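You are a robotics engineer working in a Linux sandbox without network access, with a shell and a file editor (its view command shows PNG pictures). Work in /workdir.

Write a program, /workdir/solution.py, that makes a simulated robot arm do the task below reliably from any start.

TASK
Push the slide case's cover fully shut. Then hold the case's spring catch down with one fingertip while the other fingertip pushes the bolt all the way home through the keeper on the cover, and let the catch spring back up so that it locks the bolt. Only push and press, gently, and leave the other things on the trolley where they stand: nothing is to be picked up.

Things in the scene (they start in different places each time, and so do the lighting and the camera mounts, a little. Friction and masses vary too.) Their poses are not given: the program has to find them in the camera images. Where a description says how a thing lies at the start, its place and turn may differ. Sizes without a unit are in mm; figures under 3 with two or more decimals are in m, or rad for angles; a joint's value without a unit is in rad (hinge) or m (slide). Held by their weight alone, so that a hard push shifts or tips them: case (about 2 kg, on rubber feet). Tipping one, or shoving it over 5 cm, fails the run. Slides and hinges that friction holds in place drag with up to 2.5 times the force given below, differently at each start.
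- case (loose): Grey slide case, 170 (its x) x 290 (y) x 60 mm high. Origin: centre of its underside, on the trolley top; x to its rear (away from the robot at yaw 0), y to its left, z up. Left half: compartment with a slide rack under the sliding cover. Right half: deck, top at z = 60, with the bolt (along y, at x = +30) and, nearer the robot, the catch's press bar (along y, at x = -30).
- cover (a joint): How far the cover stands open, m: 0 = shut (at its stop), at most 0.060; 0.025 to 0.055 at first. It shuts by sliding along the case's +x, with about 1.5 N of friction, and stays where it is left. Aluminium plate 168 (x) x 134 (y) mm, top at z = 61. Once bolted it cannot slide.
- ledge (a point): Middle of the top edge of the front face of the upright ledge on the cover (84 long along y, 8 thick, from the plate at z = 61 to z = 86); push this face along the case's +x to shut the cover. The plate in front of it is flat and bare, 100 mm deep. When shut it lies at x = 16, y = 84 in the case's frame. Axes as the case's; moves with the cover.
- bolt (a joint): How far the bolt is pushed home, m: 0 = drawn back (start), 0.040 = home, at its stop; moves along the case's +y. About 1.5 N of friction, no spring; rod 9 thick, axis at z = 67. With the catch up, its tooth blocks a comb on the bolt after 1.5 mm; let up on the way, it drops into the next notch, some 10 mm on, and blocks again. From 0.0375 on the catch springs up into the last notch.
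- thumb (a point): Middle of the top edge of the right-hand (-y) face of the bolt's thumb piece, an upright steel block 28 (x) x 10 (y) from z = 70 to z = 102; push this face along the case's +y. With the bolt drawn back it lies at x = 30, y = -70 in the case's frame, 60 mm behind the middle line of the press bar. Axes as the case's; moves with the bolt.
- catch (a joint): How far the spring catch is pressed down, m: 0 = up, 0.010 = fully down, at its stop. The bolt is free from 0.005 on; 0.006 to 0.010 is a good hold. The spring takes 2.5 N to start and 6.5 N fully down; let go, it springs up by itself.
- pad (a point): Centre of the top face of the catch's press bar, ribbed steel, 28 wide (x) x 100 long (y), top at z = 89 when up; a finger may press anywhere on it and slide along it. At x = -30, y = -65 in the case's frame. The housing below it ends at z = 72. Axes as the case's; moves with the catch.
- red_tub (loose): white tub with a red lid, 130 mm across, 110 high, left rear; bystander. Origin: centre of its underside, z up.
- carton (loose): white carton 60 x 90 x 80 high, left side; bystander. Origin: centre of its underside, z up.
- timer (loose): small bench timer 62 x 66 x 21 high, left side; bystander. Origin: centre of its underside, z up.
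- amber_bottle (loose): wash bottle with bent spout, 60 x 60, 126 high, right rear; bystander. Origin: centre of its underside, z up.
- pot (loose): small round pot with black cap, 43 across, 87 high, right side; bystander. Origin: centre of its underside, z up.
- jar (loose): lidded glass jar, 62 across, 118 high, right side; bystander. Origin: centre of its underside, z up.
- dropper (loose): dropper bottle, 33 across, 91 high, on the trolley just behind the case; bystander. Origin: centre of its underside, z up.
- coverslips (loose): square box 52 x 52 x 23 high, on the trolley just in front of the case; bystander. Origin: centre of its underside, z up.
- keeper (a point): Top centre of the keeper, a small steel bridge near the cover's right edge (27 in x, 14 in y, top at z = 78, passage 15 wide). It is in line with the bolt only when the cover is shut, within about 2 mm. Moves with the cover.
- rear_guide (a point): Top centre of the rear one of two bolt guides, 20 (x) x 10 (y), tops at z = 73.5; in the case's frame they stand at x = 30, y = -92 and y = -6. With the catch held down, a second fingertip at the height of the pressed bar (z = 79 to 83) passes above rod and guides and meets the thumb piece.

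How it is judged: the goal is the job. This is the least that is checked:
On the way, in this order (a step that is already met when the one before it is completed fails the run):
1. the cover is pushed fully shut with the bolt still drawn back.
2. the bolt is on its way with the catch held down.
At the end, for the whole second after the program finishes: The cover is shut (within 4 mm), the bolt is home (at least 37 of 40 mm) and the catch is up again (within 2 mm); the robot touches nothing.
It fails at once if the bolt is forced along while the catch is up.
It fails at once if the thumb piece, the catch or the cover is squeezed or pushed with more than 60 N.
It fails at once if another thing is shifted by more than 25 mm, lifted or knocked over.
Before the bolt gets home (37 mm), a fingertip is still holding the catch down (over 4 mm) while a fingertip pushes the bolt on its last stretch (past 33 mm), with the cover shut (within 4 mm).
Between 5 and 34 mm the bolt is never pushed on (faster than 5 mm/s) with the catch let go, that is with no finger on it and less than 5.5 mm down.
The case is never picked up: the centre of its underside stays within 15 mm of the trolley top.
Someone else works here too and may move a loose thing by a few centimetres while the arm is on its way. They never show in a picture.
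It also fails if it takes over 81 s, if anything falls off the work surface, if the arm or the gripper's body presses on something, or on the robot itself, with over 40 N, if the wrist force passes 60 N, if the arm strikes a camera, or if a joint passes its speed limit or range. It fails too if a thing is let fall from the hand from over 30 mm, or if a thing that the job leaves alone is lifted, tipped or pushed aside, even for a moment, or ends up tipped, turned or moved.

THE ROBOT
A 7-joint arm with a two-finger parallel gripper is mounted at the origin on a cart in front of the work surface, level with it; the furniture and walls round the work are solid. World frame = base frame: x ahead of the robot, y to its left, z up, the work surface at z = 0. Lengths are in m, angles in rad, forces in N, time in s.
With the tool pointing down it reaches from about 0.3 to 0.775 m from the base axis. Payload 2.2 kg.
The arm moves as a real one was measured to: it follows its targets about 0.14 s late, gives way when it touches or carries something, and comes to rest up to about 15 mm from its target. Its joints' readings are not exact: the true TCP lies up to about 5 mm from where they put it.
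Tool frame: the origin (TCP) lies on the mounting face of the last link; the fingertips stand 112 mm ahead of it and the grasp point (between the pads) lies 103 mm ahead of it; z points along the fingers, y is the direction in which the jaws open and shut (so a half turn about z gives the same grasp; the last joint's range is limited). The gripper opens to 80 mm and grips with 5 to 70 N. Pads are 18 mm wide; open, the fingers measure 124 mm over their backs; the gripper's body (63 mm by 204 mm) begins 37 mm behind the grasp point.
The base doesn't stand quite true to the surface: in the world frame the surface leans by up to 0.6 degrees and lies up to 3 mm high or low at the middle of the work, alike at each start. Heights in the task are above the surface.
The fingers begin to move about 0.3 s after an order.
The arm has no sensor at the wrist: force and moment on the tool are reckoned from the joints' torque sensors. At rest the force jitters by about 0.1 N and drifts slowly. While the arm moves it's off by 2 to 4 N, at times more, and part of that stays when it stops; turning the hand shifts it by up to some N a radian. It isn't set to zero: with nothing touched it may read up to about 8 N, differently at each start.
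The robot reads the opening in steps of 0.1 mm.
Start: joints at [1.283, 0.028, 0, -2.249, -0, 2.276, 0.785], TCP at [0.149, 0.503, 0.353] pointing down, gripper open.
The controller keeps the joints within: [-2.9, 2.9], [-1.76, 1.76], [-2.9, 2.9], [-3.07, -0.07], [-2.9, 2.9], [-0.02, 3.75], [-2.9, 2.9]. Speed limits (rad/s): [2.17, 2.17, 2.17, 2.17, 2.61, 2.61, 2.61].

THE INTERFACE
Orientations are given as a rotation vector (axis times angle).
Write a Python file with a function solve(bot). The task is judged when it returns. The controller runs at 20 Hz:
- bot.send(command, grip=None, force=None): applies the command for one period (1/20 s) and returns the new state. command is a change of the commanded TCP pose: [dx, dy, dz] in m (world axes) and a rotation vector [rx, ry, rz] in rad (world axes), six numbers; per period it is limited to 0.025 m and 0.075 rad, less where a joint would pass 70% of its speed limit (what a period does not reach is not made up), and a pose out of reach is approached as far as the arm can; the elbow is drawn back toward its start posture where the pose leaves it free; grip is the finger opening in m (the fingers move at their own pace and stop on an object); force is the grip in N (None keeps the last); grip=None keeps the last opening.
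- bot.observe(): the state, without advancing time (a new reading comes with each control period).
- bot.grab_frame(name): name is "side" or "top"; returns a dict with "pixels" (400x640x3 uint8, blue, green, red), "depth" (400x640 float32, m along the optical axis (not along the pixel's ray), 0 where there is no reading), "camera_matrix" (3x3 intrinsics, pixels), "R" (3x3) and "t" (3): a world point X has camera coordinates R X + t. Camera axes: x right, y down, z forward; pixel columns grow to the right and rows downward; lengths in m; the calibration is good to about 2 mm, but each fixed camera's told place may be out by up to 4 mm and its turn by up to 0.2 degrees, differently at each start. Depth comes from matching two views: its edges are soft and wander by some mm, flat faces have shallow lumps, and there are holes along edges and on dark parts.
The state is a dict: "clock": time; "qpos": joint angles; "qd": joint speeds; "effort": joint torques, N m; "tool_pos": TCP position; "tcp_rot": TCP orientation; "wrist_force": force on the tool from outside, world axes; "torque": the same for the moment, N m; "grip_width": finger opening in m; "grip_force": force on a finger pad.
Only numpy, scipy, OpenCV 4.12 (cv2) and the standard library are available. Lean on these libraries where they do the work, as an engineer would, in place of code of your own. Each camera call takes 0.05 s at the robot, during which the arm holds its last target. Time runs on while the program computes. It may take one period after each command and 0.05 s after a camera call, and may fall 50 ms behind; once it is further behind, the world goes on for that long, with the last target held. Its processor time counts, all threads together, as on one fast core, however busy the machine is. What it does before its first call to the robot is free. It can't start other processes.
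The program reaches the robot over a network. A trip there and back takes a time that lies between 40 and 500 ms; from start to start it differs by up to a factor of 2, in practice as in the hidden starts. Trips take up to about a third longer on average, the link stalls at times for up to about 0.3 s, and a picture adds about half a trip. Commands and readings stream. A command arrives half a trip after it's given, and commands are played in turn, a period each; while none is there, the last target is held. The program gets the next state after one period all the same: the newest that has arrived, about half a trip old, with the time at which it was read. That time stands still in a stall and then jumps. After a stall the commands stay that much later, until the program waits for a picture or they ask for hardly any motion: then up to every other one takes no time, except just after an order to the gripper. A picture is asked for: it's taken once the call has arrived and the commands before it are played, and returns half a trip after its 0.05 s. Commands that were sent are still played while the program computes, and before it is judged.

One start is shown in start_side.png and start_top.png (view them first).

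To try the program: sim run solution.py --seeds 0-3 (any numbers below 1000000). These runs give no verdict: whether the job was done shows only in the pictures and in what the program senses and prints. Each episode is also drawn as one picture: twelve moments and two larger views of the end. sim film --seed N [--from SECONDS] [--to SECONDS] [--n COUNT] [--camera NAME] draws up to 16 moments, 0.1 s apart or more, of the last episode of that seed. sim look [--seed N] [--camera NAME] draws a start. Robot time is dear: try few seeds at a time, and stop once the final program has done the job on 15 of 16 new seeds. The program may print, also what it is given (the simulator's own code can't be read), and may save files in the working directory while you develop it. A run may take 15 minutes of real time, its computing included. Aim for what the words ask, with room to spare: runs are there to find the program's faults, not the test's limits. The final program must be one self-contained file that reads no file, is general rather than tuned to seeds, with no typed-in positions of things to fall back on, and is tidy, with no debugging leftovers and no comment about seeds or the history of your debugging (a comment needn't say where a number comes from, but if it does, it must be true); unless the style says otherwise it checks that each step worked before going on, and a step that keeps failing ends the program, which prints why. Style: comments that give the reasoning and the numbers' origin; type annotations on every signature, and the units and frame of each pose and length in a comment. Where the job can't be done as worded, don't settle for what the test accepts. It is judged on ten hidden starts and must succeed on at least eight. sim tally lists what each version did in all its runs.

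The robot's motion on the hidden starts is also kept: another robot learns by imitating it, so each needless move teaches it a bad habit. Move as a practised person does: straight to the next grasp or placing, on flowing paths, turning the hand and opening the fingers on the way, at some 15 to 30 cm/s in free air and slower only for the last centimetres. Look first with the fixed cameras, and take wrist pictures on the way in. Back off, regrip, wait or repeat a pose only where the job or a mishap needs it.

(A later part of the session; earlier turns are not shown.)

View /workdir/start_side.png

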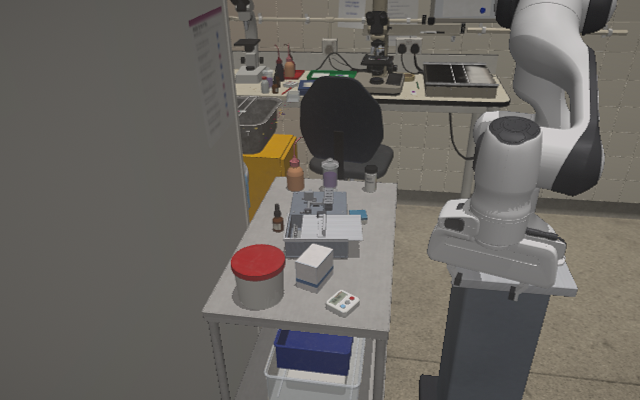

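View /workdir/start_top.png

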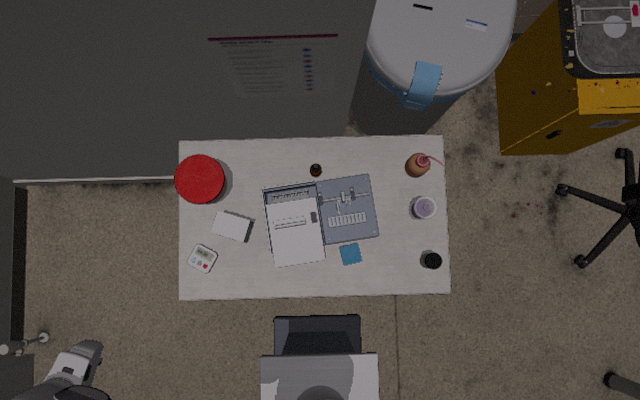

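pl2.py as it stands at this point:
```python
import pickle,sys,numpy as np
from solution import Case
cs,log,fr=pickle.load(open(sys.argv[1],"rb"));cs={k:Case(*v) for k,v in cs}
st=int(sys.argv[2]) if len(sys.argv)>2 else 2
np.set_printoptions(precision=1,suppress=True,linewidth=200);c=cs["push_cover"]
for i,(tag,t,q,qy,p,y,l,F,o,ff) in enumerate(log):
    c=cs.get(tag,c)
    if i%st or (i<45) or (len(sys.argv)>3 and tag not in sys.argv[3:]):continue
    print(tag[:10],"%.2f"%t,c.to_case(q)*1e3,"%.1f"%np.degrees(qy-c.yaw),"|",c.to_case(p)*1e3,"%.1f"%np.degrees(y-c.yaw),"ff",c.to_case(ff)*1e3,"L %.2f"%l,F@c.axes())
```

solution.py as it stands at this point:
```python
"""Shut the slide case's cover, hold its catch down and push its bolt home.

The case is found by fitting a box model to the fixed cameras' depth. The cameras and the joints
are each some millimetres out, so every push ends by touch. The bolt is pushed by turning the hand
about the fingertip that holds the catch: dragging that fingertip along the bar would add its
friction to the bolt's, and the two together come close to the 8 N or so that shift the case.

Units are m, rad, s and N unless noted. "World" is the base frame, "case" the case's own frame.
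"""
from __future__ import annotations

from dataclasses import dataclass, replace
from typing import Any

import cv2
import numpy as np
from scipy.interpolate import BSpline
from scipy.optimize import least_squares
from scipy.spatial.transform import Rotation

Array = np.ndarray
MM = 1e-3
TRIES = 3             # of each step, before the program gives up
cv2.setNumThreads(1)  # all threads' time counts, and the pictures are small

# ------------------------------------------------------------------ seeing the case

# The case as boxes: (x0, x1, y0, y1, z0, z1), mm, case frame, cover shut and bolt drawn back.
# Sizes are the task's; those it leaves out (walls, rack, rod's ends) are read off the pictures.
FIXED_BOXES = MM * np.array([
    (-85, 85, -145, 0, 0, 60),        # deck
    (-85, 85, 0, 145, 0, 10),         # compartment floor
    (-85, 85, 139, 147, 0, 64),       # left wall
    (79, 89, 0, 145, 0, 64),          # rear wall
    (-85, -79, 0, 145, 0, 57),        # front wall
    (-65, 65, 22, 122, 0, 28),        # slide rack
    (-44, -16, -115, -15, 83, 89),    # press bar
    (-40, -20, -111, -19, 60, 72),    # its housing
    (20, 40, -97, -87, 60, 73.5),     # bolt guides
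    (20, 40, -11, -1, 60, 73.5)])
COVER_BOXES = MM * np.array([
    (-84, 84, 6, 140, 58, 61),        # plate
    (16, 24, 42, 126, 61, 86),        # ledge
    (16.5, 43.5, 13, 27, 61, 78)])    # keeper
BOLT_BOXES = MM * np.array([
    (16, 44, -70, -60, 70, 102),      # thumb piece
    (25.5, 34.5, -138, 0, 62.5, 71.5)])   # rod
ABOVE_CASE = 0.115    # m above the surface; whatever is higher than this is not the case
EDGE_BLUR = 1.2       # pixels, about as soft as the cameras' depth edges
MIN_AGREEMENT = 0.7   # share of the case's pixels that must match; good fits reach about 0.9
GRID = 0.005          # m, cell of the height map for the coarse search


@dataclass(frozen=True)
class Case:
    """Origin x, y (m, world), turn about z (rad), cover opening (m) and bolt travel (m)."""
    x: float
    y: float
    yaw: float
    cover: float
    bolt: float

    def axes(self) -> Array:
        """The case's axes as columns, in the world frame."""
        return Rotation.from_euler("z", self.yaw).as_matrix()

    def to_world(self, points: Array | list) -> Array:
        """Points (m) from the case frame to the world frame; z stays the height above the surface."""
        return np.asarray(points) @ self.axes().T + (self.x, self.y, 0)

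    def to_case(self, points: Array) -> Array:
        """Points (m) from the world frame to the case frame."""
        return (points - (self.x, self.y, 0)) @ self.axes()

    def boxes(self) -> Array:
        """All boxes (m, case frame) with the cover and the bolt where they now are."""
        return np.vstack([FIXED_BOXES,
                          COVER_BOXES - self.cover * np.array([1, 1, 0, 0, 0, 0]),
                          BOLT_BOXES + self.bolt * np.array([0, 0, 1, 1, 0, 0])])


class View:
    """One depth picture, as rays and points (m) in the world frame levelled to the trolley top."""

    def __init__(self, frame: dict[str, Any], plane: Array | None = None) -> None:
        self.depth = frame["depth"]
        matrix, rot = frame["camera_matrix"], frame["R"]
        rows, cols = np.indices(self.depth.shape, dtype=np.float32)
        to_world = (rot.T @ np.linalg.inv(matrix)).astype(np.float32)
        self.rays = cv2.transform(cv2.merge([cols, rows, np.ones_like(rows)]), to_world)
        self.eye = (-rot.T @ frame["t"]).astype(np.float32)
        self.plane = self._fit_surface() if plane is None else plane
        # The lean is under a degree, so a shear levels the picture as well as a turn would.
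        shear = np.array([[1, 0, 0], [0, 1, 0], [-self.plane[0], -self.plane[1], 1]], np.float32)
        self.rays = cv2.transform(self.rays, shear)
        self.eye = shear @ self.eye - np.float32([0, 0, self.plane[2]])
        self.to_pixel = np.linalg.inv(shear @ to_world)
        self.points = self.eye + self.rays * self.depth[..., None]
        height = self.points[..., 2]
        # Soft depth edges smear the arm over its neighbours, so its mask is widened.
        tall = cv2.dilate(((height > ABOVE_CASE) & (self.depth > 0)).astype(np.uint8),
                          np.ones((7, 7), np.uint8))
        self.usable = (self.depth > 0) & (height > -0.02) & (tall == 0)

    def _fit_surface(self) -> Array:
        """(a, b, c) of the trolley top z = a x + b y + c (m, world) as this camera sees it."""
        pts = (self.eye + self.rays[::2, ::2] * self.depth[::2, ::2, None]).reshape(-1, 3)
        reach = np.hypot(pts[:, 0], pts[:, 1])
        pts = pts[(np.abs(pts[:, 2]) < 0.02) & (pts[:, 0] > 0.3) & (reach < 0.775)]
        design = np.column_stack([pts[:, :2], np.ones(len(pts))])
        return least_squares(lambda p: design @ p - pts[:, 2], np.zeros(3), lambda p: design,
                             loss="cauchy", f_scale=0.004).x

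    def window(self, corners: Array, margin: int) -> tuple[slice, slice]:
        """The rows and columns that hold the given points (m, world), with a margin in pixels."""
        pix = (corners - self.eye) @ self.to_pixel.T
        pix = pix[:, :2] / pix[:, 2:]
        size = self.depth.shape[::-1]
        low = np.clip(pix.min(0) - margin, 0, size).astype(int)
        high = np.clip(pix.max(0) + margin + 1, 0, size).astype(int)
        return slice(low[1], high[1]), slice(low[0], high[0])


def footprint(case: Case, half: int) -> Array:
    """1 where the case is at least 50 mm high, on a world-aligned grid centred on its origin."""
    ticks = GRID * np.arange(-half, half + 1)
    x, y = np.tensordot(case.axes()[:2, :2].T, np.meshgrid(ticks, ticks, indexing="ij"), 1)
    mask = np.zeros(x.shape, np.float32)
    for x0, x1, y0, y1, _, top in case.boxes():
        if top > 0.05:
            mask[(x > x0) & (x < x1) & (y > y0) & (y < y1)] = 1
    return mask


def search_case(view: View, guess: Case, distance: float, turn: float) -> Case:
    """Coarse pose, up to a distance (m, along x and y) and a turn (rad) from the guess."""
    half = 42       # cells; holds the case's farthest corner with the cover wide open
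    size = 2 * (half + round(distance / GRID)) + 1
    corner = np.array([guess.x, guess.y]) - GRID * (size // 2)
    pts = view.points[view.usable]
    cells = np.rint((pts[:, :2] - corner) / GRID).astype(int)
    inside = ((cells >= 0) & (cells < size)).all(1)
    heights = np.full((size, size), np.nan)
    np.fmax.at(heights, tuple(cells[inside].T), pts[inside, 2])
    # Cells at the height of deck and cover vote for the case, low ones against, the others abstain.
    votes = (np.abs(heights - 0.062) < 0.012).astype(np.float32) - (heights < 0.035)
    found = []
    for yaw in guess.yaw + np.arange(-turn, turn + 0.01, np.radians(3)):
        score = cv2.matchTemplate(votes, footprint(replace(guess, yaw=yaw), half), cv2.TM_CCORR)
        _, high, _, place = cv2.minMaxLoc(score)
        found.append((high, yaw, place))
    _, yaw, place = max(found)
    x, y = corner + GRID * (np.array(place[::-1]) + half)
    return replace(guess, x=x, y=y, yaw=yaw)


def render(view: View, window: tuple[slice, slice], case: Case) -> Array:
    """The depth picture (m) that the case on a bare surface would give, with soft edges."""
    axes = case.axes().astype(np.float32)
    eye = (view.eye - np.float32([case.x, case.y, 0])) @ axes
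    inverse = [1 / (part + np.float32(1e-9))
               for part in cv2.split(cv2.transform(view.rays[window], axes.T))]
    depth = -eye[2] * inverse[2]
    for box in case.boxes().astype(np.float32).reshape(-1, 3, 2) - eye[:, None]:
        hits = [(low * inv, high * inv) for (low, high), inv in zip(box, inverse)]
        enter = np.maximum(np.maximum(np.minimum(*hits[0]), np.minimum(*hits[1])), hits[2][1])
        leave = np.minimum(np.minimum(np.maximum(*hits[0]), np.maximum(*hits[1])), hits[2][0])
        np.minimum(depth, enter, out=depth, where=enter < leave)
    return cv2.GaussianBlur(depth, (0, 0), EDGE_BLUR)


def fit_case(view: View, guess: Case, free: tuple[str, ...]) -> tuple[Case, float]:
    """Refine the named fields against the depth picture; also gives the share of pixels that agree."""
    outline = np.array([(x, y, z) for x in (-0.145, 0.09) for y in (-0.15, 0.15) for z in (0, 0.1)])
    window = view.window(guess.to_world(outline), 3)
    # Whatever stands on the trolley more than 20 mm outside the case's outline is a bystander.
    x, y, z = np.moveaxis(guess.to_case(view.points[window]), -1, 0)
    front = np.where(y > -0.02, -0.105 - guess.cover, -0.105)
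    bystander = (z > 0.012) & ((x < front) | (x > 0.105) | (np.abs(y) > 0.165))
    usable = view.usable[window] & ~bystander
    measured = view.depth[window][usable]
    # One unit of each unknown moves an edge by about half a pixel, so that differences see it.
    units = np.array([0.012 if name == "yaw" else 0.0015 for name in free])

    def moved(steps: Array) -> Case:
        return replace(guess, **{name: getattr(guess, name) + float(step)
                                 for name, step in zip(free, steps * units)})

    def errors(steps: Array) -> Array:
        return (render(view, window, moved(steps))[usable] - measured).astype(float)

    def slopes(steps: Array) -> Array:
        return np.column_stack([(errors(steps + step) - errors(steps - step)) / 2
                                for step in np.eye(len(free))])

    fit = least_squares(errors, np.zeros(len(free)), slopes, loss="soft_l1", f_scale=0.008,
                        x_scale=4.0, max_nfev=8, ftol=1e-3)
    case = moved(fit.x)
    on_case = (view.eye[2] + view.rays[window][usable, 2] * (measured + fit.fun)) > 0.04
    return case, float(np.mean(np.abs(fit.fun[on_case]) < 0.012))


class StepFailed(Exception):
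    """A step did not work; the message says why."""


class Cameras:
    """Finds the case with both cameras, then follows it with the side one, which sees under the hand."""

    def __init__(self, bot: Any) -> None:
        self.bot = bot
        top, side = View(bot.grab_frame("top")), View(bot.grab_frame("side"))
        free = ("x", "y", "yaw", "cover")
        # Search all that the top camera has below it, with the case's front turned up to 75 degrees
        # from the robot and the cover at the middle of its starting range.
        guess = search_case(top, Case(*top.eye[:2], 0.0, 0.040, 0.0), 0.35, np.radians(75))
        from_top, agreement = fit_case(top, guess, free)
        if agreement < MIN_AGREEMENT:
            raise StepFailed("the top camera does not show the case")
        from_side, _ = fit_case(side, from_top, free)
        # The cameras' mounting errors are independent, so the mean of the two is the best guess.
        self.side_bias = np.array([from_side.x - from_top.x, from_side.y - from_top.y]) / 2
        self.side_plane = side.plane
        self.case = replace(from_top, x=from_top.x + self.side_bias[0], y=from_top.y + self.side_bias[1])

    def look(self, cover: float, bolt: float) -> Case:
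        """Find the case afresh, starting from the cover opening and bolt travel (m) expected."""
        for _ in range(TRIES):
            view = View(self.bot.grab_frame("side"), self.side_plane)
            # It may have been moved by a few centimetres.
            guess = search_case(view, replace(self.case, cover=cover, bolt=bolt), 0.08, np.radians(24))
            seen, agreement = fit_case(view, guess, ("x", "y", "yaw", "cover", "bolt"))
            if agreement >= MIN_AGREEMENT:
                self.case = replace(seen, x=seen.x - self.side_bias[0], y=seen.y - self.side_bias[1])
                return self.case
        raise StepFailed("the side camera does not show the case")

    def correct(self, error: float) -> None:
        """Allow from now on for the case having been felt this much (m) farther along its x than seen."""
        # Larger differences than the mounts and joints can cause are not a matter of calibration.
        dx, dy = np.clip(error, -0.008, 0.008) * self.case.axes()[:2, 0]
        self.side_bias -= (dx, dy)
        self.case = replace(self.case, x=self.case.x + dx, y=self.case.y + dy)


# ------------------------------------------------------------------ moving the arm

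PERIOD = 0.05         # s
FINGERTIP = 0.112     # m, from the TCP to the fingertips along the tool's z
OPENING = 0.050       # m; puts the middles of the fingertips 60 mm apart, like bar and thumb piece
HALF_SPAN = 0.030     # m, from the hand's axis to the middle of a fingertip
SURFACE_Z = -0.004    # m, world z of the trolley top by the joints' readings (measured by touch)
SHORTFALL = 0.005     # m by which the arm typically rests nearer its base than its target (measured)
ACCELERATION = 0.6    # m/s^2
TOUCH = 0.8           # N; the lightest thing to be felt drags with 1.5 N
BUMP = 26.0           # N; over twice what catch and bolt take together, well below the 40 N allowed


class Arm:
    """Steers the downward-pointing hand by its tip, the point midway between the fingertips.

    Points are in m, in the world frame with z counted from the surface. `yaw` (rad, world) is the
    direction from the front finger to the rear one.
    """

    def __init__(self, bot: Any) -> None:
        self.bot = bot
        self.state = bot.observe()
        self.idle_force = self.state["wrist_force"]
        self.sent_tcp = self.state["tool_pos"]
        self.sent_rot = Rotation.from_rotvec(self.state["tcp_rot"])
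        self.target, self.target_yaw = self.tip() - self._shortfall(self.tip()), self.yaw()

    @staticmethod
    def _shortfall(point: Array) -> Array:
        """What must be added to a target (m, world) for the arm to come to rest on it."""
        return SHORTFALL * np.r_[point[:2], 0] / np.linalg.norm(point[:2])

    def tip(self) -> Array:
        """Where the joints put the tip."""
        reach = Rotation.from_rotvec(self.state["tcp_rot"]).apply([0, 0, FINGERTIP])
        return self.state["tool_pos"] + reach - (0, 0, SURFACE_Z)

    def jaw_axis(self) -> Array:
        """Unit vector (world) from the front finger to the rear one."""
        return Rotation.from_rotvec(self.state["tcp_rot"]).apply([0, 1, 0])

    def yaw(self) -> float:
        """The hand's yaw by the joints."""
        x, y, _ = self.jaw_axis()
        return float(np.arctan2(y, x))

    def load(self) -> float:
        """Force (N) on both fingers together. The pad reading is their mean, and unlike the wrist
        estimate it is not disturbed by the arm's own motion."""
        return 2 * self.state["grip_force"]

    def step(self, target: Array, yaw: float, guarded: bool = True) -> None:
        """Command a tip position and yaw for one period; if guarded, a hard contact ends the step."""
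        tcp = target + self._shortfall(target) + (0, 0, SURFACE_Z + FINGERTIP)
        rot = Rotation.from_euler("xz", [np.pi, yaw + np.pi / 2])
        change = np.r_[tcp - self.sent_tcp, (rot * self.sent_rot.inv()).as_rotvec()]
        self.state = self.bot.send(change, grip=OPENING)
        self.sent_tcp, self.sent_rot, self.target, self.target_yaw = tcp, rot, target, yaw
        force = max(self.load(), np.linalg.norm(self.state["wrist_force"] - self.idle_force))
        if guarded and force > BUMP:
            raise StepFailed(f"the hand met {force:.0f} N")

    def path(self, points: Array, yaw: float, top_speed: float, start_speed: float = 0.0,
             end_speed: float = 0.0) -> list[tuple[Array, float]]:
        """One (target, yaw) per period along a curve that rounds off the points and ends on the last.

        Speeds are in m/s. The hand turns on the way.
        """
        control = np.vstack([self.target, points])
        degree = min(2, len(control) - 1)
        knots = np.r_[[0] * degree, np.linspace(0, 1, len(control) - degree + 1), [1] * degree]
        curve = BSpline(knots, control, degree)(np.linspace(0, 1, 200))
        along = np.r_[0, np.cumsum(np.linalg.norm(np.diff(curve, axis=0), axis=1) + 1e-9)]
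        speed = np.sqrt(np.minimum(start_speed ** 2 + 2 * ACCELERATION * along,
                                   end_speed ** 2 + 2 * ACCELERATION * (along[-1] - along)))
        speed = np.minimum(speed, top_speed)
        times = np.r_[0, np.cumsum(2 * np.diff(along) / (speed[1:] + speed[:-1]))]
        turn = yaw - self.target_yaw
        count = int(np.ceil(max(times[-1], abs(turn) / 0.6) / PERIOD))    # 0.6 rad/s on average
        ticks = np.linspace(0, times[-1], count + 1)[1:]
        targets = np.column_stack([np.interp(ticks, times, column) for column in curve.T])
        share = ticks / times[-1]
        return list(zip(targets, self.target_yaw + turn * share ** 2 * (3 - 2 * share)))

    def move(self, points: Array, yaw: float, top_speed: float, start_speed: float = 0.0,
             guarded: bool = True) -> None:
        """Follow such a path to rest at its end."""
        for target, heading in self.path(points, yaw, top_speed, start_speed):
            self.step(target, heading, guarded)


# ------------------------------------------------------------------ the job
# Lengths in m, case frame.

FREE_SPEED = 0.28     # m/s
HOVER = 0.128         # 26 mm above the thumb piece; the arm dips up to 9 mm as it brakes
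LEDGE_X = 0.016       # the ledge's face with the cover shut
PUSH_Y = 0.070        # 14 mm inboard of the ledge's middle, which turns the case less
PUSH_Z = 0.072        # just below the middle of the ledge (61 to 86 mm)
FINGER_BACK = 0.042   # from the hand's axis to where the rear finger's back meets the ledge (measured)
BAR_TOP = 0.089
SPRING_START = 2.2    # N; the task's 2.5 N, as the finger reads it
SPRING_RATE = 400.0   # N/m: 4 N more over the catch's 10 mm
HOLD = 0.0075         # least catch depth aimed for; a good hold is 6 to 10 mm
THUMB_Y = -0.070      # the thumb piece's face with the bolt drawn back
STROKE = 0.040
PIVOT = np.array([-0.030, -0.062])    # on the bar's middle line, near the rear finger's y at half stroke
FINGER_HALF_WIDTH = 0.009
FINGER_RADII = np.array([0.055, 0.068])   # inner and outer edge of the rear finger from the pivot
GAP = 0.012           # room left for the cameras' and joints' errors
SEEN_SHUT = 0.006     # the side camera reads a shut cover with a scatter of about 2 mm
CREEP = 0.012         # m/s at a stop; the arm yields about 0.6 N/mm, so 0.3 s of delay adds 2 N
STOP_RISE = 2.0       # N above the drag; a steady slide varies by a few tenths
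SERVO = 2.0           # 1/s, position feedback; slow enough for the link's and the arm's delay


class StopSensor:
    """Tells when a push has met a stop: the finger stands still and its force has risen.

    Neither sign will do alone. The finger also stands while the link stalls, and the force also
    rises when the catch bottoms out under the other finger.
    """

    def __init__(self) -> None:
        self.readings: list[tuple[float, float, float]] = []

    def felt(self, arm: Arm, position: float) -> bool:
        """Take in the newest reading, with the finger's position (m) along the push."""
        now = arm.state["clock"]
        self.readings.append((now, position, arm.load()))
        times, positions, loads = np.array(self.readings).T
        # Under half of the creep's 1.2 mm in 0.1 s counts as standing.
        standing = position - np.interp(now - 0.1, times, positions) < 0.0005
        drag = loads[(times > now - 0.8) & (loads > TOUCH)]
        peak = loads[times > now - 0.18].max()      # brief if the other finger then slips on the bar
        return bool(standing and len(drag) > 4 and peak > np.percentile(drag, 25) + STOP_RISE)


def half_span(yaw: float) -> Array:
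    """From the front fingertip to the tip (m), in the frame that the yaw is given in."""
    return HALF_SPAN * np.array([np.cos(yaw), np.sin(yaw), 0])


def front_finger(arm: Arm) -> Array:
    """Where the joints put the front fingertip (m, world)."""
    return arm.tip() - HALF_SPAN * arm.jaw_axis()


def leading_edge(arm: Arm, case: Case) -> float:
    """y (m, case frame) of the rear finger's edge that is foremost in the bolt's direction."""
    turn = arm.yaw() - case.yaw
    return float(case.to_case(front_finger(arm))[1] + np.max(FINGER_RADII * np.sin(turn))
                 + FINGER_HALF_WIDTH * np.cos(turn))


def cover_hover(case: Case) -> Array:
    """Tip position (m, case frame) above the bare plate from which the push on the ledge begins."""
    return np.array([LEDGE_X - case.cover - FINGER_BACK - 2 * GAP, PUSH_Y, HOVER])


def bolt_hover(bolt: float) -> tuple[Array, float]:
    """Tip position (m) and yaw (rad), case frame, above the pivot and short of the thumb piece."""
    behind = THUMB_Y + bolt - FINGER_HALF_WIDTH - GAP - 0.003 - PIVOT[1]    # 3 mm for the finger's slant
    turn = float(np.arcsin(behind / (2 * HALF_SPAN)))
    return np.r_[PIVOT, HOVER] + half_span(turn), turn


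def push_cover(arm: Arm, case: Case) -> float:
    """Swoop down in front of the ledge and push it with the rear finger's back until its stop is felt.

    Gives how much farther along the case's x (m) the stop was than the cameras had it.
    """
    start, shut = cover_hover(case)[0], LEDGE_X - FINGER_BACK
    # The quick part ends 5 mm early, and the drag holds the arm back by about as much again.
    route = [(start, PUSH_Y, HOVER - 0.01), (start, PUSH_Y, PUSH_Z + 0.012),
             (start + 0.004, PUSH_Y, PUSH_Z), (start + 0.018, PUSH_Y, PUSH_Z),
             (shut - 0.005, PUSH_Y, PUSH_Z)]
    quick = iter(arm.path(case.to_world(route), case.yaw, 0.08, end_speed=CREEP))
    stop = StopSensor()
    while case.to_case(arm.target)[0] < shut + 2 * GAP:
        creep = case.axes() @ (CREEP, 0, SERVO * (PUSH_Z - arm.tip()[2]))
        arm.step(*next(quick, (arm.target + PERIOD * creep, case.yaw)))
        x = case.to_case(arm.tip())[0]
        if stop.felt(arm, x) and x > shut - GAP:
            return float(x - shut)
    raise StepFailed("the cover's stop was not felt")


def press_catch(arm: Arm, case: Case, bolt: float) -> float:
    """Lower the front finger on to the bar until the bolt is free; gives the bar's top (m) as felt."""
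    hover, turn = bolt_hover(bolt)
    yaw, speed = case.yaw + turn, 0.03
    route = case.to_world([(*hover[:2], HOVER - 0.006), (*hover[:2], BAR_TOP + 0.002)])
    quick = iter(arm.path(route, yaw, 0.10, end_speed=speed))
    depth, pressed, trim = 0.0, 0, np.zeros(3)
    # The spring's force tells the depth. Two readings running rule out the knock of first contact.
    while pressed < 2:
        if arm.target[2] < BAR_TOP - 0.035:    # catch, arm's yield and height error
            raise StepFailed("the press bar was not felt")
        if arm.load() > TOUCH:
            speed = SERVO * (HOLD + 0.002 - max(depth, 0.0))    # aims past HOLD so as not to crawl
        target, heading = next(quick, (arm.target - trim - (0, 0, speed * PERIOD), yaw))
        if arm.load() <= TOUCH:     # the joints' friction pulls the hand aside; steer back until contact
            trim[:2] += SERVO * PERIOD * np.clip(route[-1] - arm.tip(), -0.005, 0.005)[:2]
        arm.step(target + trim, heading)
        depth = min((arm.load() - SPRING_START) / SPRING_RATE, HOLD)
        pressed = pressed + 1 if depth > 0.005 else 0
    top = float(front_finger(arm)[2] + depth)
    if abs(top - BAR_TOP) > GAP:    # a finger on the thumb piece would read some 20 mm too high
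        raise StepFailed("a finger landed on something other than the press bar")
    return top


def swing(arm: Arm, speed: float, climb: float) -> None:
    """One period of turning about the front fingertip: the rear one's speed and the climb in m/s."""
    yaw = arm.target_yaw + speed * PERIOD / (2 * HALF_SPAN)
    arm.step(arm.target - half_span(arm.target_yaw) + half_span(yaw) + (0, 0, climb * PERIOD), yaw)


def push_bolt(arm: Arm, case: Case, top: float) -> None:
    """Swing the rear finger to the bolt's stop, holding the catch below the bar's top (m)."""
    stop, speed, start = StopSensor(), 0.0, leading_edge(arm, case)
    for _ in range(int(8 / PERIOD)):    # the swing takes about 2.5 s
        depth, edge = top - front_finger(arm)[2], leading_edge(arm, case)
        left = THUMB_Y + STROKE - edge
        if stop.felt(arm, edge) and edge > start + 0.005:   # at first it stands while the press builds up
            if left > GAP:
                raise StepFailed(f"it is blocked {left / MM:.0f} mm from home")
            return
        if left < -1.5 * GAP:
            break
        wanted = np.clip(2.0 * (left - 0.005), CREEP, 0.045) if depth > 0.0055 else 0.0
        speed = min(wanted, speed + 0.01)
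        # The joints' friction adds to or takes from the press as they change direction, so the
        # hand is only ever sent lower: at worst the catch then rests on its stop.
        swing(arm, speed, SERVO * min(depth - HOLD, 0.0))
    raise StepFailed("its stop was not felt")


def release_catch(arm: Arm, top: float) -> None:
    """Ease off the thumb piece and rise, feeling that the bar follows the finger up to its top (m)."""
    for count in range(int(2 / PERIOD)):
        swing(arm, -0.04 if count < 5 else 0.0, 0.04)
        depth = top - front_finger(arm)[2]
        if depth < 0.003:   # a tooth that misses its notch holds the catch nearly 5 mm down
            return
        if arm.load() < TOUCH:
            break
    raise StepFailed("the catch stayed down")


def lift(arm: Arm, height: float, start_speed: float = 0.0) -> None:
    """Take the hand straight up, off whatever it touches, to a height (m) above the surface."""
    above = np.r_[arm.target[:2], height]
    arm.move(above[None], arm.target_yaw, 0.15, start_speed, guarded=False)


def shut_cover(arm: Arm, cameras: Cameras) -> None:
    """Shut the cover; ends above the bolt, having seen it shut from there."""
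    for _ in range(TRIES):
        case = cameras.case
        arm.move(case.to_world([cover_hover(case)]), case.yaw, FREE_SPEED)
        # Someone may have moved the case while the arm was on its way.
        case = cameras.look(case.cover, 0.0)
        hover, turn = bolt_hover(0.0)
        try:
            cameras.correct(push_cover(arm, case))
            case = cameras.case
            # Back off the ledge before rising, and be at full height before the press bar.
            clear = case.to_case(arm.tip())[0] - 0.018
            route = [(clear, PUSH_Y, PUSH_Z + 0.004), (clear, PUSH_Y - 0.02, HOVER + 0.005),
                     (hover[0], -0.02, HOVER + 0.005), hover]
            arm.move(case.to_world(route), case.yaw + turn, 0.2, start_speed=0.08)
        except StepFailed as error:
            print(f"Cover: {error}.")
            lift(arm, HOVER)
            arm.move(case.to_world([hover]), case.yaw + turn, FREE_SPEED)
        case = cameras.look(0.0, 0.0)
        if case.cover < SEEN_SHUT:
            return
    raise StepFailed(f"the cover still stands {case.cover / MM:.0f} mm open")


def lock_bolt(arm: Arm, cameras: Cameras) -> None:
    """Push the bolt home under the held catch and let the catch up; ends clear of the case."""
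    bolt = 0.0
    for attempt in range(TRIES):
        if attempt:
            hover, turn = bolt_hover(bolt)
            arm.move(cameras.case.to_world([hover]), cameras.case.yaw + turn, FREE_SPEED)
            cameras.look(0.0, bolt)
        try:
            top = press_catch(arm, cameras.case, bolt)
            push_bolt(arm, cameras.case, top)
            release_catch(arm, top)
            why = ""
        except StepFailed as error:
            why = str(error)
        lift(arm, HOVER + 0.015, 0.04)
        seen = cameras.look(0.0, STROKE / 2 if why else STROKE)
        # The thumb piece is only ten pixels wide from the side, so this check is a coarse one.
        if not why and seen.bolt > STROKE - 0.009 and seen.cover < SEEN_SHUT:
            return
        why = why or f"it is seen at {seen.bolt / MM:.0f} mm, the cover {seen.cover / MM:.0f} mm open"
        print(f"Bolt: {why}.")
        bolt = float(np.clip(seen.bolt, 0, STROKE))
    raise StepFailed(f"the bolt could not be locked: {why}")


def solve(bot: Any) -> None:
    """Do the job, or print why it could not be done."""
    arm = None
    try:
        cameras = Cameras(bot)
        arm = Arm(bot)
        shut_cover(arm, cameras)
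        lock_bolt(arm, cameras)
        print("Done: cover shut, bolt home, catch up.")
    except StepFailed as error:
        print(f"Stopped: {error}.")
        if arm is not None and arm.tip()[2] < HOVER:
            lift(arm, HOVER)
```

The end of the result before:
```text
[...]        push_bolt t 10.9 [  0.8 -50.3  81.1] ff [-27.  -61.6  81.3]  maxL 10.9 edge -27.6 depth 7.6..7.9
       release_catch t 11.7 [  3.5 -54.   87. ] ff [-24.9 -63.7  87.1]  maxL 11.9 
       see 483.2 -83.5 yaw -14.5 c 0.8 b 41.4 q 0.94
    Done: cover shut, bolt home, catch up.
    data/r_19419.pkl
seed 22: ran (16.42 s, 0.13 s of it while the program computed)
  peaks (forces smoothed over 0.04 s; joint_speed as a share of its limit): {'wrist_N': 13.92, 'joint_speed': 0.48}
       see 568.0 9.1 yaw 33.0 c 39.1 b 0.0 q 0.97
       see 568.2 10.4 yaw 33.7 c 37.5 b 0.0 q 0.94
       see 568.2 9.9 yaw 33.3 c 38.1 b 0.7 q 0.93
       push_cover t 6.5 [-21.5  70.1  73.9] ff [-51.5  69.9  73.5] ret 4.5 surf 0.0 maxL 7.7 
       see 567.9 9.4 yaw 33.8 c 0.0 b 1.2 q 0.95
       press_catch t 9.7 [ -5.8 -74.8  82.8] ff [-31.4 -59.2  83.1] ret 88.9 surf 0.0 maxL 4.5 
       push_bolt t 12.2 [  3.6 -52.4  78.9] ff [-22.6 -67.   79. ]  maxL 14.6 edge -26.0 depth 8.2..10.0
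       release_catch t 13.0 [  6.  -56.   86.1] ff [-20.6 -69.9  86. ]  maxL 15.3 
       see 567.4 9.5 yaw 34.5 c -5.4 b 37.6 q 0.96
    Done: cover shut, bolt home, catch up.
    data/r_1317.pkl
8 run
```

```bash
cd /workdir; python3 pl2.py data/r_7221.pkl 2 push_bolt; python3 pl2.py data/r_14373.pkl 1 push_cover free | sed -n '20,66p'
```

```text
push_bolt 9.14 [ -1.8 -77.6  73.3] -30.8 | [ -5.7 -76.1  82.4] -31.6 ff [-31.2 -60.3  82.8] L 4.72 [-2.7  0.4  5.6]
push_bolt 9.24 [ -1.  -76.1  73.1] -27.5 | [ -5.7 -76.   81.8] -31.5 ff [-31.3 -60.3  82.2] L 4.95 [-2.7  0.8  6. ]
push_bolt 9.34 [ -0.  -74.1  73. ] -23.2 | [ -5.5 -75.7  81.4] -31.0 ff [-31.2 -60.3  81.9] L 5.08 [-3.1  0.1  6.8]
push_bolt 9.44 [  0.8 -72.   73. ] -18.9 | [ -4.9 -74.8  81.2] -29.1 ff [-31.1 -60.3  81.6] L 5.18 [-2.4 -0.2  6.8]
push_bolt 9.54 [  1.4 -69.8  73. ] -14.6 | [ -3.8 -73.3  81. ] -25.7 ff [-30.9 -60.3  81.4] L 5.29 [-2.7  0.4  6.7]
push_bolt 9.64 [  1.9 -67.6  73. ] -10.3 | [ -2.8 -71.5  80.6] -21.8 ff [-30.6 -60.3  81.1] L 5.42 [-3.6  0.2  5.9]
push_bolt 9.74 [  2.2 -65.4  73. ] -6.0 | [ -1.7 -69.5  80.4] -17.6 ff [-30.3 -60.4  80.8] L 5.54 [-3.5  0.8  6.7]
push_bolt 9.84 [  2.4 -63.1  73. ] -1.7 | [ -0.8 -67.5  80.1] -13.4 ff [-29.9 -60.6  80.6] L 5.64 [-5.2  1.2  6.8]
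push_bolt 9.94 [  2.4 -60.9  73. ] 2.6 | [  0.2 -65.6  80. ] -9.2 ff [-29.4 -60.8  80.4] L 5.70 [-5.8  1.3  7.5]
push_bolt 10.04 [  2.2 -58.7  73. ] 6.9 | [  0.9 -64.3  79.9] -5.1 ff [-29.  -61.6  80.3] L 8.33 [-6.9  0.7  7.1]
push_bolt 10.14 [  1.8 -56.5  73. ] 11.1 | [  1.6 -63.   79.9] -0.9 ff [-28.4 -62.5  80.3] L 8.42 [-7.   1.1  6.9]
push_bolt 10.24 [  1.4 -54.7  73. ] 14.6 | [  2.2 -61.6  79.8] 3.3 ff [-27.7 -63.3  80.2] L 8.44 [-6.4  0.   7.2]
push_bolt 10.34 [  1.  -53.3  73. ] 17.4 | [  3.  -60.3  79.9] 7.3 ff [-26.8 -64.1  80.2] L 8.41 [-5.7 -0.2  6.3]
push_bolt 10.44 [  0.7 -52.3  73. ] 19.4 | [  3.7 -59.   79.9] 11.0 ff [-25.7 -64.7  80.3] L 8.49 [-5.4 -1.2  5.5]
push_bolt 10.54 [  0.5 -51.6  73. ] 20.7 | [  4.4 -58.   79.9] 14.0 ff [-24.7 -65.2  80.2] L 8.70 [-4.8 -1.7  4.3]
push_bolt 10.64 [  0.2 -51.1  73. ] 21.9 | [  5.  -57.2  79.9] 16.3 ff [-23.7 -65.6  80.1] L 8.87 [-4.6 -1.3  5.5]
push_bolt 10.74 [  0.  -50.5  73. ] 23.0 | [  5.5 -56.6  79.8] 18.0 ff [-23.1 -65.9  80. ] L 8.85 [-5.  -1.8  6.2]
push_bolt 10.84 [ -0.2 -50.   73. ] 24.2 | [  5.8 -56.1  79.8] 19.4 ff [-22.5 -66.1  80. ] L 8.95 [-5.3 -1.8  6.3]
push_bolt 10.94 [ -0.5 -49.4  73. ] 25.3 | [  6.2 -55.7  79.8] 20.6 ff [-21.9 -66.3  80. ] L 9.11 [-4.9 -1.1  6.7]
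push_bolt 11.04 [ -0.7 -48.9  73. ] 26.5 | [  6.5 -55.3  79.8] 21.8 ff [-21.4 -66.4  79.9] L 9.26 [-6.  -2.   6.5]
push_bolt 11.14 [ -1.  -48.4  73. ] 27.6 | [  6.8 -54.9  79.8] 22.9 ff [-20.8 -66.6  79.9] L 9.49 [-5.5 -2.6  6.6]
push_bolt 11.24 [ -1.3 -47.8  73. ] 28.8 | [  7.1 -54.5  79.8] 24.0 ff [-20.3 -66.7  79.8] L 9.65 [-5.2 -2.5  6.9]
push_bolt 11.33 [ -1.6 -47.3  73. ] 29.9 | [  7.4 -54.1  79.7] 25.0 ff [-19.8 -66.8  79.8] L 9.88 [-4.5 -1.7  7.7]
push_bolt 11.44 [ -1.9 -46.8  73. ] 31.1 | [  7.8 -53.7  79.7] 26.3 ff [-19.1 -67.   79.7] L 10.09 [-4.4 -2.6  6.6]
push_bolt 11.54 [ -2.2 -46.3  73. ] 32.2 | [  8.1 -53.3  79.7] 27.4 ff [-18.5 -67.1  79.7] L 10.15 [-3.9 -2.3  7. ]
push_bolt 11.64 [ -2.5 -45.8  73. ] 33.3 | [  7.9 -52.8  79.4] 28.6 ff [-18.4 -67.1  79.4] L 9.16 [-5.2 -0.4  9.3]
push_bolt 11.74 [ -2.9 -45.3  73. ] 34.5 | [  7.7 -52.3  79.2] 29.7 ff [-18.3 -67.1  79.2] L 10.27 [-5.  -0.8 10.2]
push_bolt 11.84 [ -3.2 -44.8  73. ] 35.6 | [  7.5 -51.8  79.2] 30.8 ff [-18.3 -67.1  79.2] L 10.06 [-5.6 -1.4  9.1]
push_bolt 11.94 [ -3.6 -44.3  73. ] 36.8 | [  7.2 -51.2  79.2] 32.0 ff [-18.2 -67.1  79.2] L 10.17 [-5.7 -1.   9.3]
push_bolt 12.04 [ -3.9 -43.8  73. ] 37.9 | [  6.9 -50.7  79.2] 33.1 ff [-18.2 -67.1  79.2] L 11.15 [-5.8 -2.4  8.9]
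push_bolt 12.14 [ -4.3 -43.4  73. ] 39.1 | [  7.3 -50.9  79.3] 34.1 ff [-17.6 -67.7  79.2] L 11.72 [-3.6 -4.   6.6]
push_bolt 12.24 [ -4.7 -42.9  73. ] 40.2 | [  7.7 -51.4  79.4] 35.0 ff [-16.8 -68.6  79.3] L 12.15 [-3.1 -4.2  5.9]
push_cover 4.35 [-70.  70.  72.] -0.1 | [-92.2  70.6  83.9] -0.3 ff [-122.2   70.8   84. ] L 0.00 [-2.8 -0.6  1.5]
push_cover 4.40 [-66.1  70.   72. ] -0.1 | [-90.9  70.4  80.6] -0.3 ff [-120.9   70.6   80.7] L 0.00 [-2.  -0.6  2. ]
push_cover 4.45 [-62.2  70.   72. ] -0.1 | [-88.8  70.3  78. ] -0.3 ff [-118.8   70.4   78.1] L 0.00 [-2.3 -0.8  1.8]
push_cover 4.50 [-58.3  70.   72. ] -0.1 | [-85.9  70.   76.1] -0.2 ff [-115.9   70.1   76.3] L 0.00 [-2.6 -0.2  1.2]
push_cover 4.55 [-54.4  70.   72. ] -0.0 | [-81.9  69.8  75.1] -0.2 ff [-111.9   69.9   75.2] L 0.00 [-2.8 -0.3  0.8]
push_cover 4.60 [-50.5  70.   72. ] -0.0 | [-77.5  69.7  74.6] -0.2 ff [-107.5   69.8   74.6] L 0.00 [-1.9 -0.5  0.8]
push_cover 4.65 [-46.6  70.   72. ] -0.0 | [-72.8  69.5  74.5] -0.2 ff [-102.8   69.6   74.4] L 0.00 [-1.7 -0.2  0.9]
push_cover 4.70 [-42.7  70.   72. ] -0.0 | [-68.   69.4  74.6] -0.2 ff [-98.   69.5  74.4] L 0.00 [-1.7 -0.3  0.5]
push_cover 4.75 [-38.8  70.   72. ] -0.0 | [-63.9  69.3  74.7] -0.2 ff [-93.9  69.5  74.4] L 3.63 [-3.7  1.1  1.5]
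push_cover 4.80 [-35.  70.  72.] -0.0 | [-61.   69.5  74.6] -0.2 ff [-91.   69.6  74.4] L 4.32 [-4.9 -0.3  3.4]
push_cover 4.85 [-32.4  70.   72. ] -0.0 | [-58.3  69.4  74.8] -0.3 ff [-88.3  69.6  74.6] L 3.86 [-4.   1.1  1.5]
push_cover 4.90 [-31.  70.  72.] 0.0 | [-55.8  69.5  74.9] -0.3 ff [-85.8  69.6  74.8] L 3.94 [-4.9  0.4  1.9]
push_cover 4.95 [-30.4  70.   71.7] 0.0 | [-53.2  69.5  75. ] -0.3 ff [-83.2  69.7  74.9] L 3.92 [-5.4  0.2  2.5]
push_cover 5.00 [-29.8  70.   71.4] 0.0 | [-50.2  69.5  75. ] -0.3 ff [-80.2  69.7  75. ] L 3.93 [-5.9  0.2  2.6]
push_cover 5.05 [-29.2  70.   71.1] 0.0 | [-47.   69.6  75. ] -0.3 ff [-77.   69.8  75. ] L 3.97 [-4.8 -0.5  3. ]
push_cover 5.10 [-28.6  70.   70.8] 0.0 | [-43.8  69.6  75. ] -0.4 ff [-73.8  69.8  75. ] L 4.01 [-5.1 -0.8  4.3]
push_cover 5.15 [-28.   70.   70.5] 0.0 | [-40.8  69.7  75. ] -0.4 ff [-70.8  69.9  74.9] L 4.08 [-4.4 -0.7  4.6]
push_cover 5.20 [-27.4  70.   70.2] 0.0 | [-38.3  69.8  74.9] -0.5 ff [-68.3  70.   74.8] L 4.13 [-3.7 -1.3  4.6]
push_cover 5.25 [-26.8  70.   69.9] 0.0 | [-36.2  69.8  74.8] -0.5 ff [-66.2  70.1  74.7] L 4.18 [-4.1 -1.4  4.2]
push_cover 5.30 [-26.2  70.   69.6] 0.0 | [-34.6  69.9  74.8] -0.6 ff [-64.6  70.2  74.7] L 4.20 [-4.4 -1.   4.4]
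push_cover 5.35 [-25.6  70.   69.4] 0.0 | [-33.3  70.   74.7] -0.7 ff [-63.3  70.3  74.6] L 4.21 [-4.3 -1.2  4.2]
push_cover 5.40 [-25.   70.   69.1] 0.0 | [-32.4  70.   74.7] -0.7 ff [-62.4  70.4  74.5] L 4.23 [-4.8 -1.8  4.2]
push_cover 5.45 [-24.4  70.   68.8] 0.0 | [-31.7  70.1  74.7] -0.8 ff [-61.7  70.5  74.5] L 4.26 [-4.7 -1.8  4.6]
push_cover 5.50 [-23.8  70.   68.5] 0.0 | [-31.1  70.1  74.7] -0.8 ff [-61.1  70.5  74.5] L 4.27 [-5.  -1.7  4.9]
push_cover 5.55 [-23.2  70.   68.3] 0.0 | [-30.5  70.2  74.6] -0.8 ff [-60.5  70.6  74.5] L 4.29 [-5.3 -1.4  5.2]
push_cover 5.60 [-22.6  70.   68. ] 0.0 | [-29.9  70.2  74.6] -0.9 ff [-59.9  70.7  74.4] L 4.33 [-5.5 -1.2  5.3]
push_cover 5.65 [-22.   70.   67.7] 0.0 | [-29.3  70.3  74.6] -0.9 ff [-59.3  70.8  74.4] L 4.37 [-5.  -1.1  5.4]
push_cover 5.70 [-21.4  70.   67.5] 0.0 | [-28.7  70.3  74.6] -1.0 ff [-58.7  70.8  74.4] L 4.39 [-5.3 -1.1  5.6]
push_cover 5.75 [-20.8  70.   67.2] 0.0 | [-28.1  70.4  74.5] -1.0 ff [-58.1  70.9  74.3] L 4.45 [-5.7 -1.4  5.9]
push_cover 5.80 [-20.2  70.   67. ] 0.0 | [-27.4  70.4  74.5] -1.0 ff [-57.4  71.   74.3] L 4.48 [-6.  -1.5  5.3]
push_cover 5.85 [-19.6  70.   66.7] 0.0 | [-26.7  70.4  74.5] -1.1 ff [-56.7  71.   74.3] L 4.48 [-6.2 -2.2  5.5]
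push_cover 5.90 [-19.   70.   66.5] 0.0 | [-26.   70.5  74.5] -1.0 ff [-56.   71.   74.2] L 4.47 [-5.4 -2.1  5.6]
push_cover 5.95 [-18.4  70.   66.2] 0.0 | [-25.3  70.4  74.4] -1.0 ff [-55.3  71.   74.2] L 4.52 [-5.5 -2.5  5.8]
push_cover 6.00 [-17.8  70.   66. ] 0.0 | [-24.6  70.4  74.4] -1.0 ff [-54.6  70.9  74.1] L 4.58 [-5.8 -1.9  6.1]
push_cover 6.05 [-17.2  70.   65.7] 0.0 | [-23.8  70.4  74.4] -0.9 ff [-53.8  70.9  74.1] L 4.59 [-6.  -1.8  6.3]
push_cover 6.10 [-16.6  70.   65.5] 0.0 | [-23.1  70.4  74.3] -0.9 ff [-53.1  70.9  74.1] L 4.62 [-5.8 -2.   6.5]
push_cover 6.15 [-16.   70.   65.3] 0.0 | [-22.5  70.4  74.3] -0.8 ff [-52.5  70.8  74. ] L 8.42 [-8.6 -1.7  9.5]
push_cover 6.20 [-15.4  70.   65. ] 0.0 | [-22.5  70.4  74.3] -0.8 ff [-52.5  70.8  74.1] L 9.08 [-9.7 -2.  10.9]
push_cover 6.25 [-14.8  70.   64.8] 0.0 | [-22.5  70.3  74.3] -0.8 ff [-52.4  70.7  74.1] L 9.97 [-10.1  -1.9  11.8]
free 6.30 [-19.   69.9  66.8] -0.1 | [-22.4  70.3  74.3] -0.7 ff [-52.4  70.7  74.1] L 10.85 [-11.1  -2.1  12.9]
free 6.35 [-24.1  69.6  70. ] -0.5 | [-22.4  70.3  74.3] -0.7 ff [-52.4  70.6  74.2] L 11.75 [-11.5  -2.3  13.4]
free 6.40 [-29.8  68.7  74.9] -1.2 | [-22.4  70.2  74.3] -0.6 ff [-52.4  70.6  74.2] L 12.66 [-12.2  -2.2  14.1]
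free 6.45 [-35.   67.1  82. ] -2.1 | [-22.3  70.2  74.4] -0.6 ff [-52.3  70.5  74.3] L 13.55 [-13.2  -2.2  14.9]
free 6.50 [-38.7  64.6  90.7] -3.1 | [-22.4  70.2  74.3] -0.5 ff [-52.4  70.4  74.3] L 13.46 [-12.8  -2.   15.5]
free 6.55 [-40.3  61.6  99.8] -4.4 | [-22.4  70.1  74.4] -0.4 ff [-52.4  70.4  74.3] L 11.80 [-11.1  -2.4  13.4]
free 6.60 [-40.3  58.2 109. ] -5.8 | [-22.5  70.1  74.6] -0.5 ff [-52.5  70.4  74.5] L 7.53 [-7.6 -1.1  9.2]
free 6.65 [-39.1  53.2 117.3] -7.3 | [-22.8  70.2  74.8] -0.7 ff [-52.8  70.5  74.7] L 2.33 [-3.8  0.6  3.9]
```

```bash
cd /workdir; python3 - <<'E'
s=open("solution.py").read()
def rep(a,b):
    global s
    assert a in s,a
    s=s.replace(a,b)
rep('''        creep = case.axes() @ (CREEP, 0, SERVO * (PUSH_Z - arm.tip()[2]))
        arm.step(*next(quick, (arm.target + PERIOD * creep, case.yaw)))''','''        arm.step(*next(quick, (arm.target + CREEP * PERIOD * case.axes()[:, 0], case.yaw)))''')
rep("PUSH_Z = 0.072        # just below the middle of the ledge (61 to 86 mm)","PUSH_Z = 0.071        # the arm rides about 2.5 mm higher, at the middle of the ledge (61 to 86 mm)")
rep("PIVOT = np.array([-0.030, -0.062])    # on the bar's middle line, near the rear finger's y at half stroke","PIVOT = np.array([-0.030, -0.056])    # on the bar's middle line, near the rear finger's y at half stroke")
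rep(" - GAP - 0.003 - PIVOT[1]    # 3 mm for the finger's slant"," - GAP - PIVOT[1]")
rep('''def swing(arm: Arm, speed: float, climb: float) -> None:
    """One period of turning about the front fingertip: the rear one's speed and the climb in m/s."""''','''def swing(arm: Arm, speed: float, drift: Array) -> None:
    """One period of turning about the front fingertip.

    `speed` is the rear fingertip's (m/s), `drift` the front one's own velocity (m/s, world).
    """''')
rep("half_span(yaw) + (0, 0, climb * PERIOD), yaw)","half_span(yaw) + drift * PERIOD, yaw)")
rep('''    stop, speed, start = StopSensor(), 0.0, leading_edge(arm, case)
''','''    stop, speed = StopSensor(), 0.0
    start, pivot = leading_edge(arm, case), front_finger(arm)
''')
rep('''        # The joints' friction adds to''','''        # The bolt's drag tends to pull the front finger along the bar, so it is steered back.
        drift = SERVO / 2 * (pivot - front_finger(arm))
        # The joints' friction adds to''')
rep("        swing(arm, speed, SERVO * min(depth - HOLD, 0.0))","        drift[2] = SERVO * min(depth - HOLD, 0.0)\n        swing(arm, speed, drift)")
rep("else 0.0, 0.04)","else 0.0, np.array([0, 0, 0.04]))")
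rep("2.0 * (left - 0.005), CREEP","SERVO * (left - 0.003), CREEP")
open("solution.py","w").write(s)
E
cat solution.py hook.py > dev.py; mv data/r_* data/old; (sim run dev.py --seeds 20; sim run dev.py --seeds 23-27) | grep -v "drawn\|printed"
```

```text
seed 20: ran (15.39 s, 0.17 s of it while the program computed)
  peaks (forces smoothed over 0.04 s; joint_speed as a share of its limit): {'wrist_N': 10.0, 'joint_speed': 0.45}
       see 558.9 -107.1 yaw 13.2 c 37.0 b 0.0 q 0.98
       see 565.1 -103.2 yaw 13.1 c 37.3 b 0.0 q 0.93
       see 565.1 -103.4 yaw 12.6 c 38.0 b 0.7 q 0.94
       push_cover t 6.1 [-25.5  70.7  73.3] ff [-55.5  70.5  73.1] ret 0.5 surf 0.0 maxL 6.2 
       see 565.8 -103.9 yaw 13.0 c -1.4 b 5.1 q 0.95
       press_catch t 9.0 [ -6.7 -71.6  83.1] ff [-31.2 -54.4  83.6] ret 89.1 surf 0.0 maxL 4.4 
       push_bolt t 11.8 [  4.1 -46.5  79.3] ff [-22.8 -59.7  79.2]  maxL 16.4 edge -21.6 depth 7.6..10.0
       release_catch t 12.4 [  5.2 -49.   87.2] ff [-22.3 -60.9  86.8]  maxL 18.4 
       see 564.3 -103.6 yaw 12.7 c -0.4 b 44.8 q 0.96
    Done: cover shut, bolt home, catch up.
    data/r_7221.pkl
1 run
seed 23: ran (15.52 s, 0.1 s of it while the program computed)
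  peaks (forces smoothed over 0.04 s; joint_speed as a share of its limit): {'wrist_N': 7.89, 'joint_speed': 0.28}
       see 602.0 -65.3 yaw -17.5 c 44.9 b 0.0 q 0.98
       see 604.1 -66.6 yaw -16.6 c 44.5 b 0.0 q 0.95
       see 603.2 -67.5 yaw -16.7 c 44.6 b 2.7 q 0.94
       push_cover t 6.2 [-28.1  68.9  73.2] ff [-58.1  69.1  73.3] ret -2.1 surf 0.0 maxL 7.1 
       see 603.5 -67.3 yaw -16.6 c 0.6 b -2.4 q 0.95
       press_catch t 9.2 [ -7.4 -72.1  83.1] ff [-32.  -54.9  83.5] ret 89.0 surf 0.0 maxL 4.4 
       push_bolt t 11.6 [ -2.1 -43.7  81.5] ff [-30.3 -54.   81.5]  maxL 9.9 edge -22.2 depth 6.9..7.6
       release_catch t 12.3 [  0.1 -47.8  86.3] ff [-28.6 -56.6  86.1]  maxL 10.3 
       see 603.2 -66.6 yaw -16.7 c 0.5 b 40.9 q 0.96
    Done: cover shut, bolt home, catch up.
    data/r_31965.pkl
seed 24: ran (15.55 s, 0.07 s of it while the program computed)
  peaks (forces smoothed over 0.04 s; joint_speed as a share of its limit): {'wrist_N': 7.06, 'joint_speed': 0.29}
       see 584.7 -8.1 yaw -12.7 c 42.4 b 0.0 q 0.98
       see 589.0 -16.6 yaw -12.9 c 42.3 b 0.0 q 0.95
       see 587.4 -17.9 yaw -13.3 c 42.1 b -0.0 q 0.94
       push_cover t 6.4 [-24.2  69.5  73.3] ff [-54.2  69.7  73.4] ret 1.8 surf 0.0 maxL 6.3 
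       see 588.7 -17.7 yaw -13.1 c 1.9 b 1.8 q 0.93
       press_catch t 9.4 [ -7.1 -72.   82.8] ff [-31.7 -54.9  83.1] ret 88.9 surf 0.0 maxL 4.5 
       push_bolt t 11.4 [ -3.3 -44.2  81.3] ff [-32.2 -52.2  81.2]  maxL 10.7 edge -25.5 depth 7.1..8.1
       release_catch t 12.2 [ -1.2 -48.8  86. ] ff [-30.4 -55.4  85.9]  maxL 10.6 
       see 588.2 -15.5 yaw -12.8 c 0.4 b 37.6 q 0.95
    Done: cover shut, bolt home, catch up.
    data/r_18112.pkl
seed 25: ran (14.54 s, 0.07 s of it while the program computed)
  peaks (forces smoothed over 0.04 s; joint_speed as a share of its limit): {'wrist_N': 11.0, 'joint_speed': 0.32}
       see 476.4 15.0 yaw -4.4 c 24.9 b 0.0 q 0.98
       see 475.0 20.5 yaw -3.8 c 23.4 b 0.0 q 0.92
       see 475.2 20.7 yaw -4.5 c 24.4 b 6.6 q 0.95
       push_cover t 5.7 [-22.8  70.4  73.9] ff [-52.8  70.9  73.7] ret 3.2 surf 0.0 maxL 6.1 
       see 476.1 20.7 yaw -4.0 c -1.4 b 2.6 q 0.94
       press_catch t 8.6 [ -6.8 -73.1  82.9] ff [-31.3 -55.8  83.1] ret 88.8 surf 0.0 maxL 4.5 
       push_bolt t 10.6 [  0.3 -47.6  81. ] ff [-28.4 -56.3  81.1]  maxL 11.7 edge -27.9 depth 7.5..7.8
       release_catch t 11.4 [  2.5 -51.4  86.8] ff [-26.6 -58.6  86.9]  maxL 12.6 
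       see 476.0 20.8 yaw -3.6 c -0.3 b 42.8 q 0.95
    Done: cover shut, bolt home, catch up.
    data/r_23037.pkl
seed 26: ran (15.66 s, 0.08 s of it while the program computed)
  peaks (forces smoothed over 0.04 s; joint_speed as a share of its limit): {'wrist_N': 6.14, 'joint_speed': 0.35}
       see 588.8 -79.7 yaw -6.8 c 48.6 b 0.0 q 0.97
       see 594.3 -89.4 yaw -6.3 c 48.6 b 0.0 q 0.93
       see 594.0 -89.3 yaw -6.1 c 47.4 b 4.5 q 0.95
       push_cover t 6.3 [-22.5  69.1  73.2] ff [-52.5  69.   73.1] ret 3.5 surf 0.0 maxL 4.9 
       see 594.1 -90.7 yaw -7.2 c 1.4 b 5.3 q 0.95
       press_catch t 9.3 [ -8.3 -72.9  83.1] ff [-32.9 -55.7  83.4] ret 89.1 surf 0.0 maxL 4.5 
       push_bolt t 11.8 [ -0.8 -45.3  81.4] ff [-28.7 -56.4  81.5]  maxL 11.0 edge -22.9 depth 7.3..7.6
       release_catch t 12.5 [  1.4 -49.1  87. ] ff [-27.  -58.8  87. ]  maxL 12.0 
       see 593.8 -91.1 yaw -7.0 c 0.6 b 42.1 q 0.96
    Done: cover shut, bolt home, catch up.
    data/r_2085.pkl
seed 27: ran (15.92 s, 0.2 s of it while the program computed)
  peaks (forces smoothed over 0.04 s; joint_speed as a share of its limit): {'wrist_N': 7.56, 'joint_speed': 0.36}
       see 580.0 -47.6 yaw -1.5 c 52.2 b 0.0 q 0.97
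       see 570.4 -40.1 yaw -1.2 c 51.4 b 0.0 q 0.92
       see 571.4 -41.1 yaw -1.8 c 52.5 b -0.9 q 0.91
       push_cover t 6.6 [-24.   69.8  73.6] ff [-54.   69.6  73.5] ret 2.0 surf 0.0 maxL 6.3 
       see 571.5 -40.4 yaw -1.9 c -1.7 b 1.6 q 0.94
       press_catch t 9.6 [ -8.3 -70.8  83. ] ff [-33.  -53.7  83.4] ret 89.0 surf 0.0 maxL 4.4 
       push_bolt t 11.8 [ -0.  -47.7  81.1] ff [-28.4 -57.4  81.3]  maxL 13.4 edge -26.8 depth 7.6..7.9
       release_catch t 12.6 [  2.1 -51.2  87.2] ff [-26.6 -59.8  87.1]  maxL 14.9 
       see 571.1 -41.7 yaw -1.6 c -1.2 b 40.4 q 0.93
    Done: cover shut, bolt home, catch up.
    data/r_27809.pkl
5 run
```

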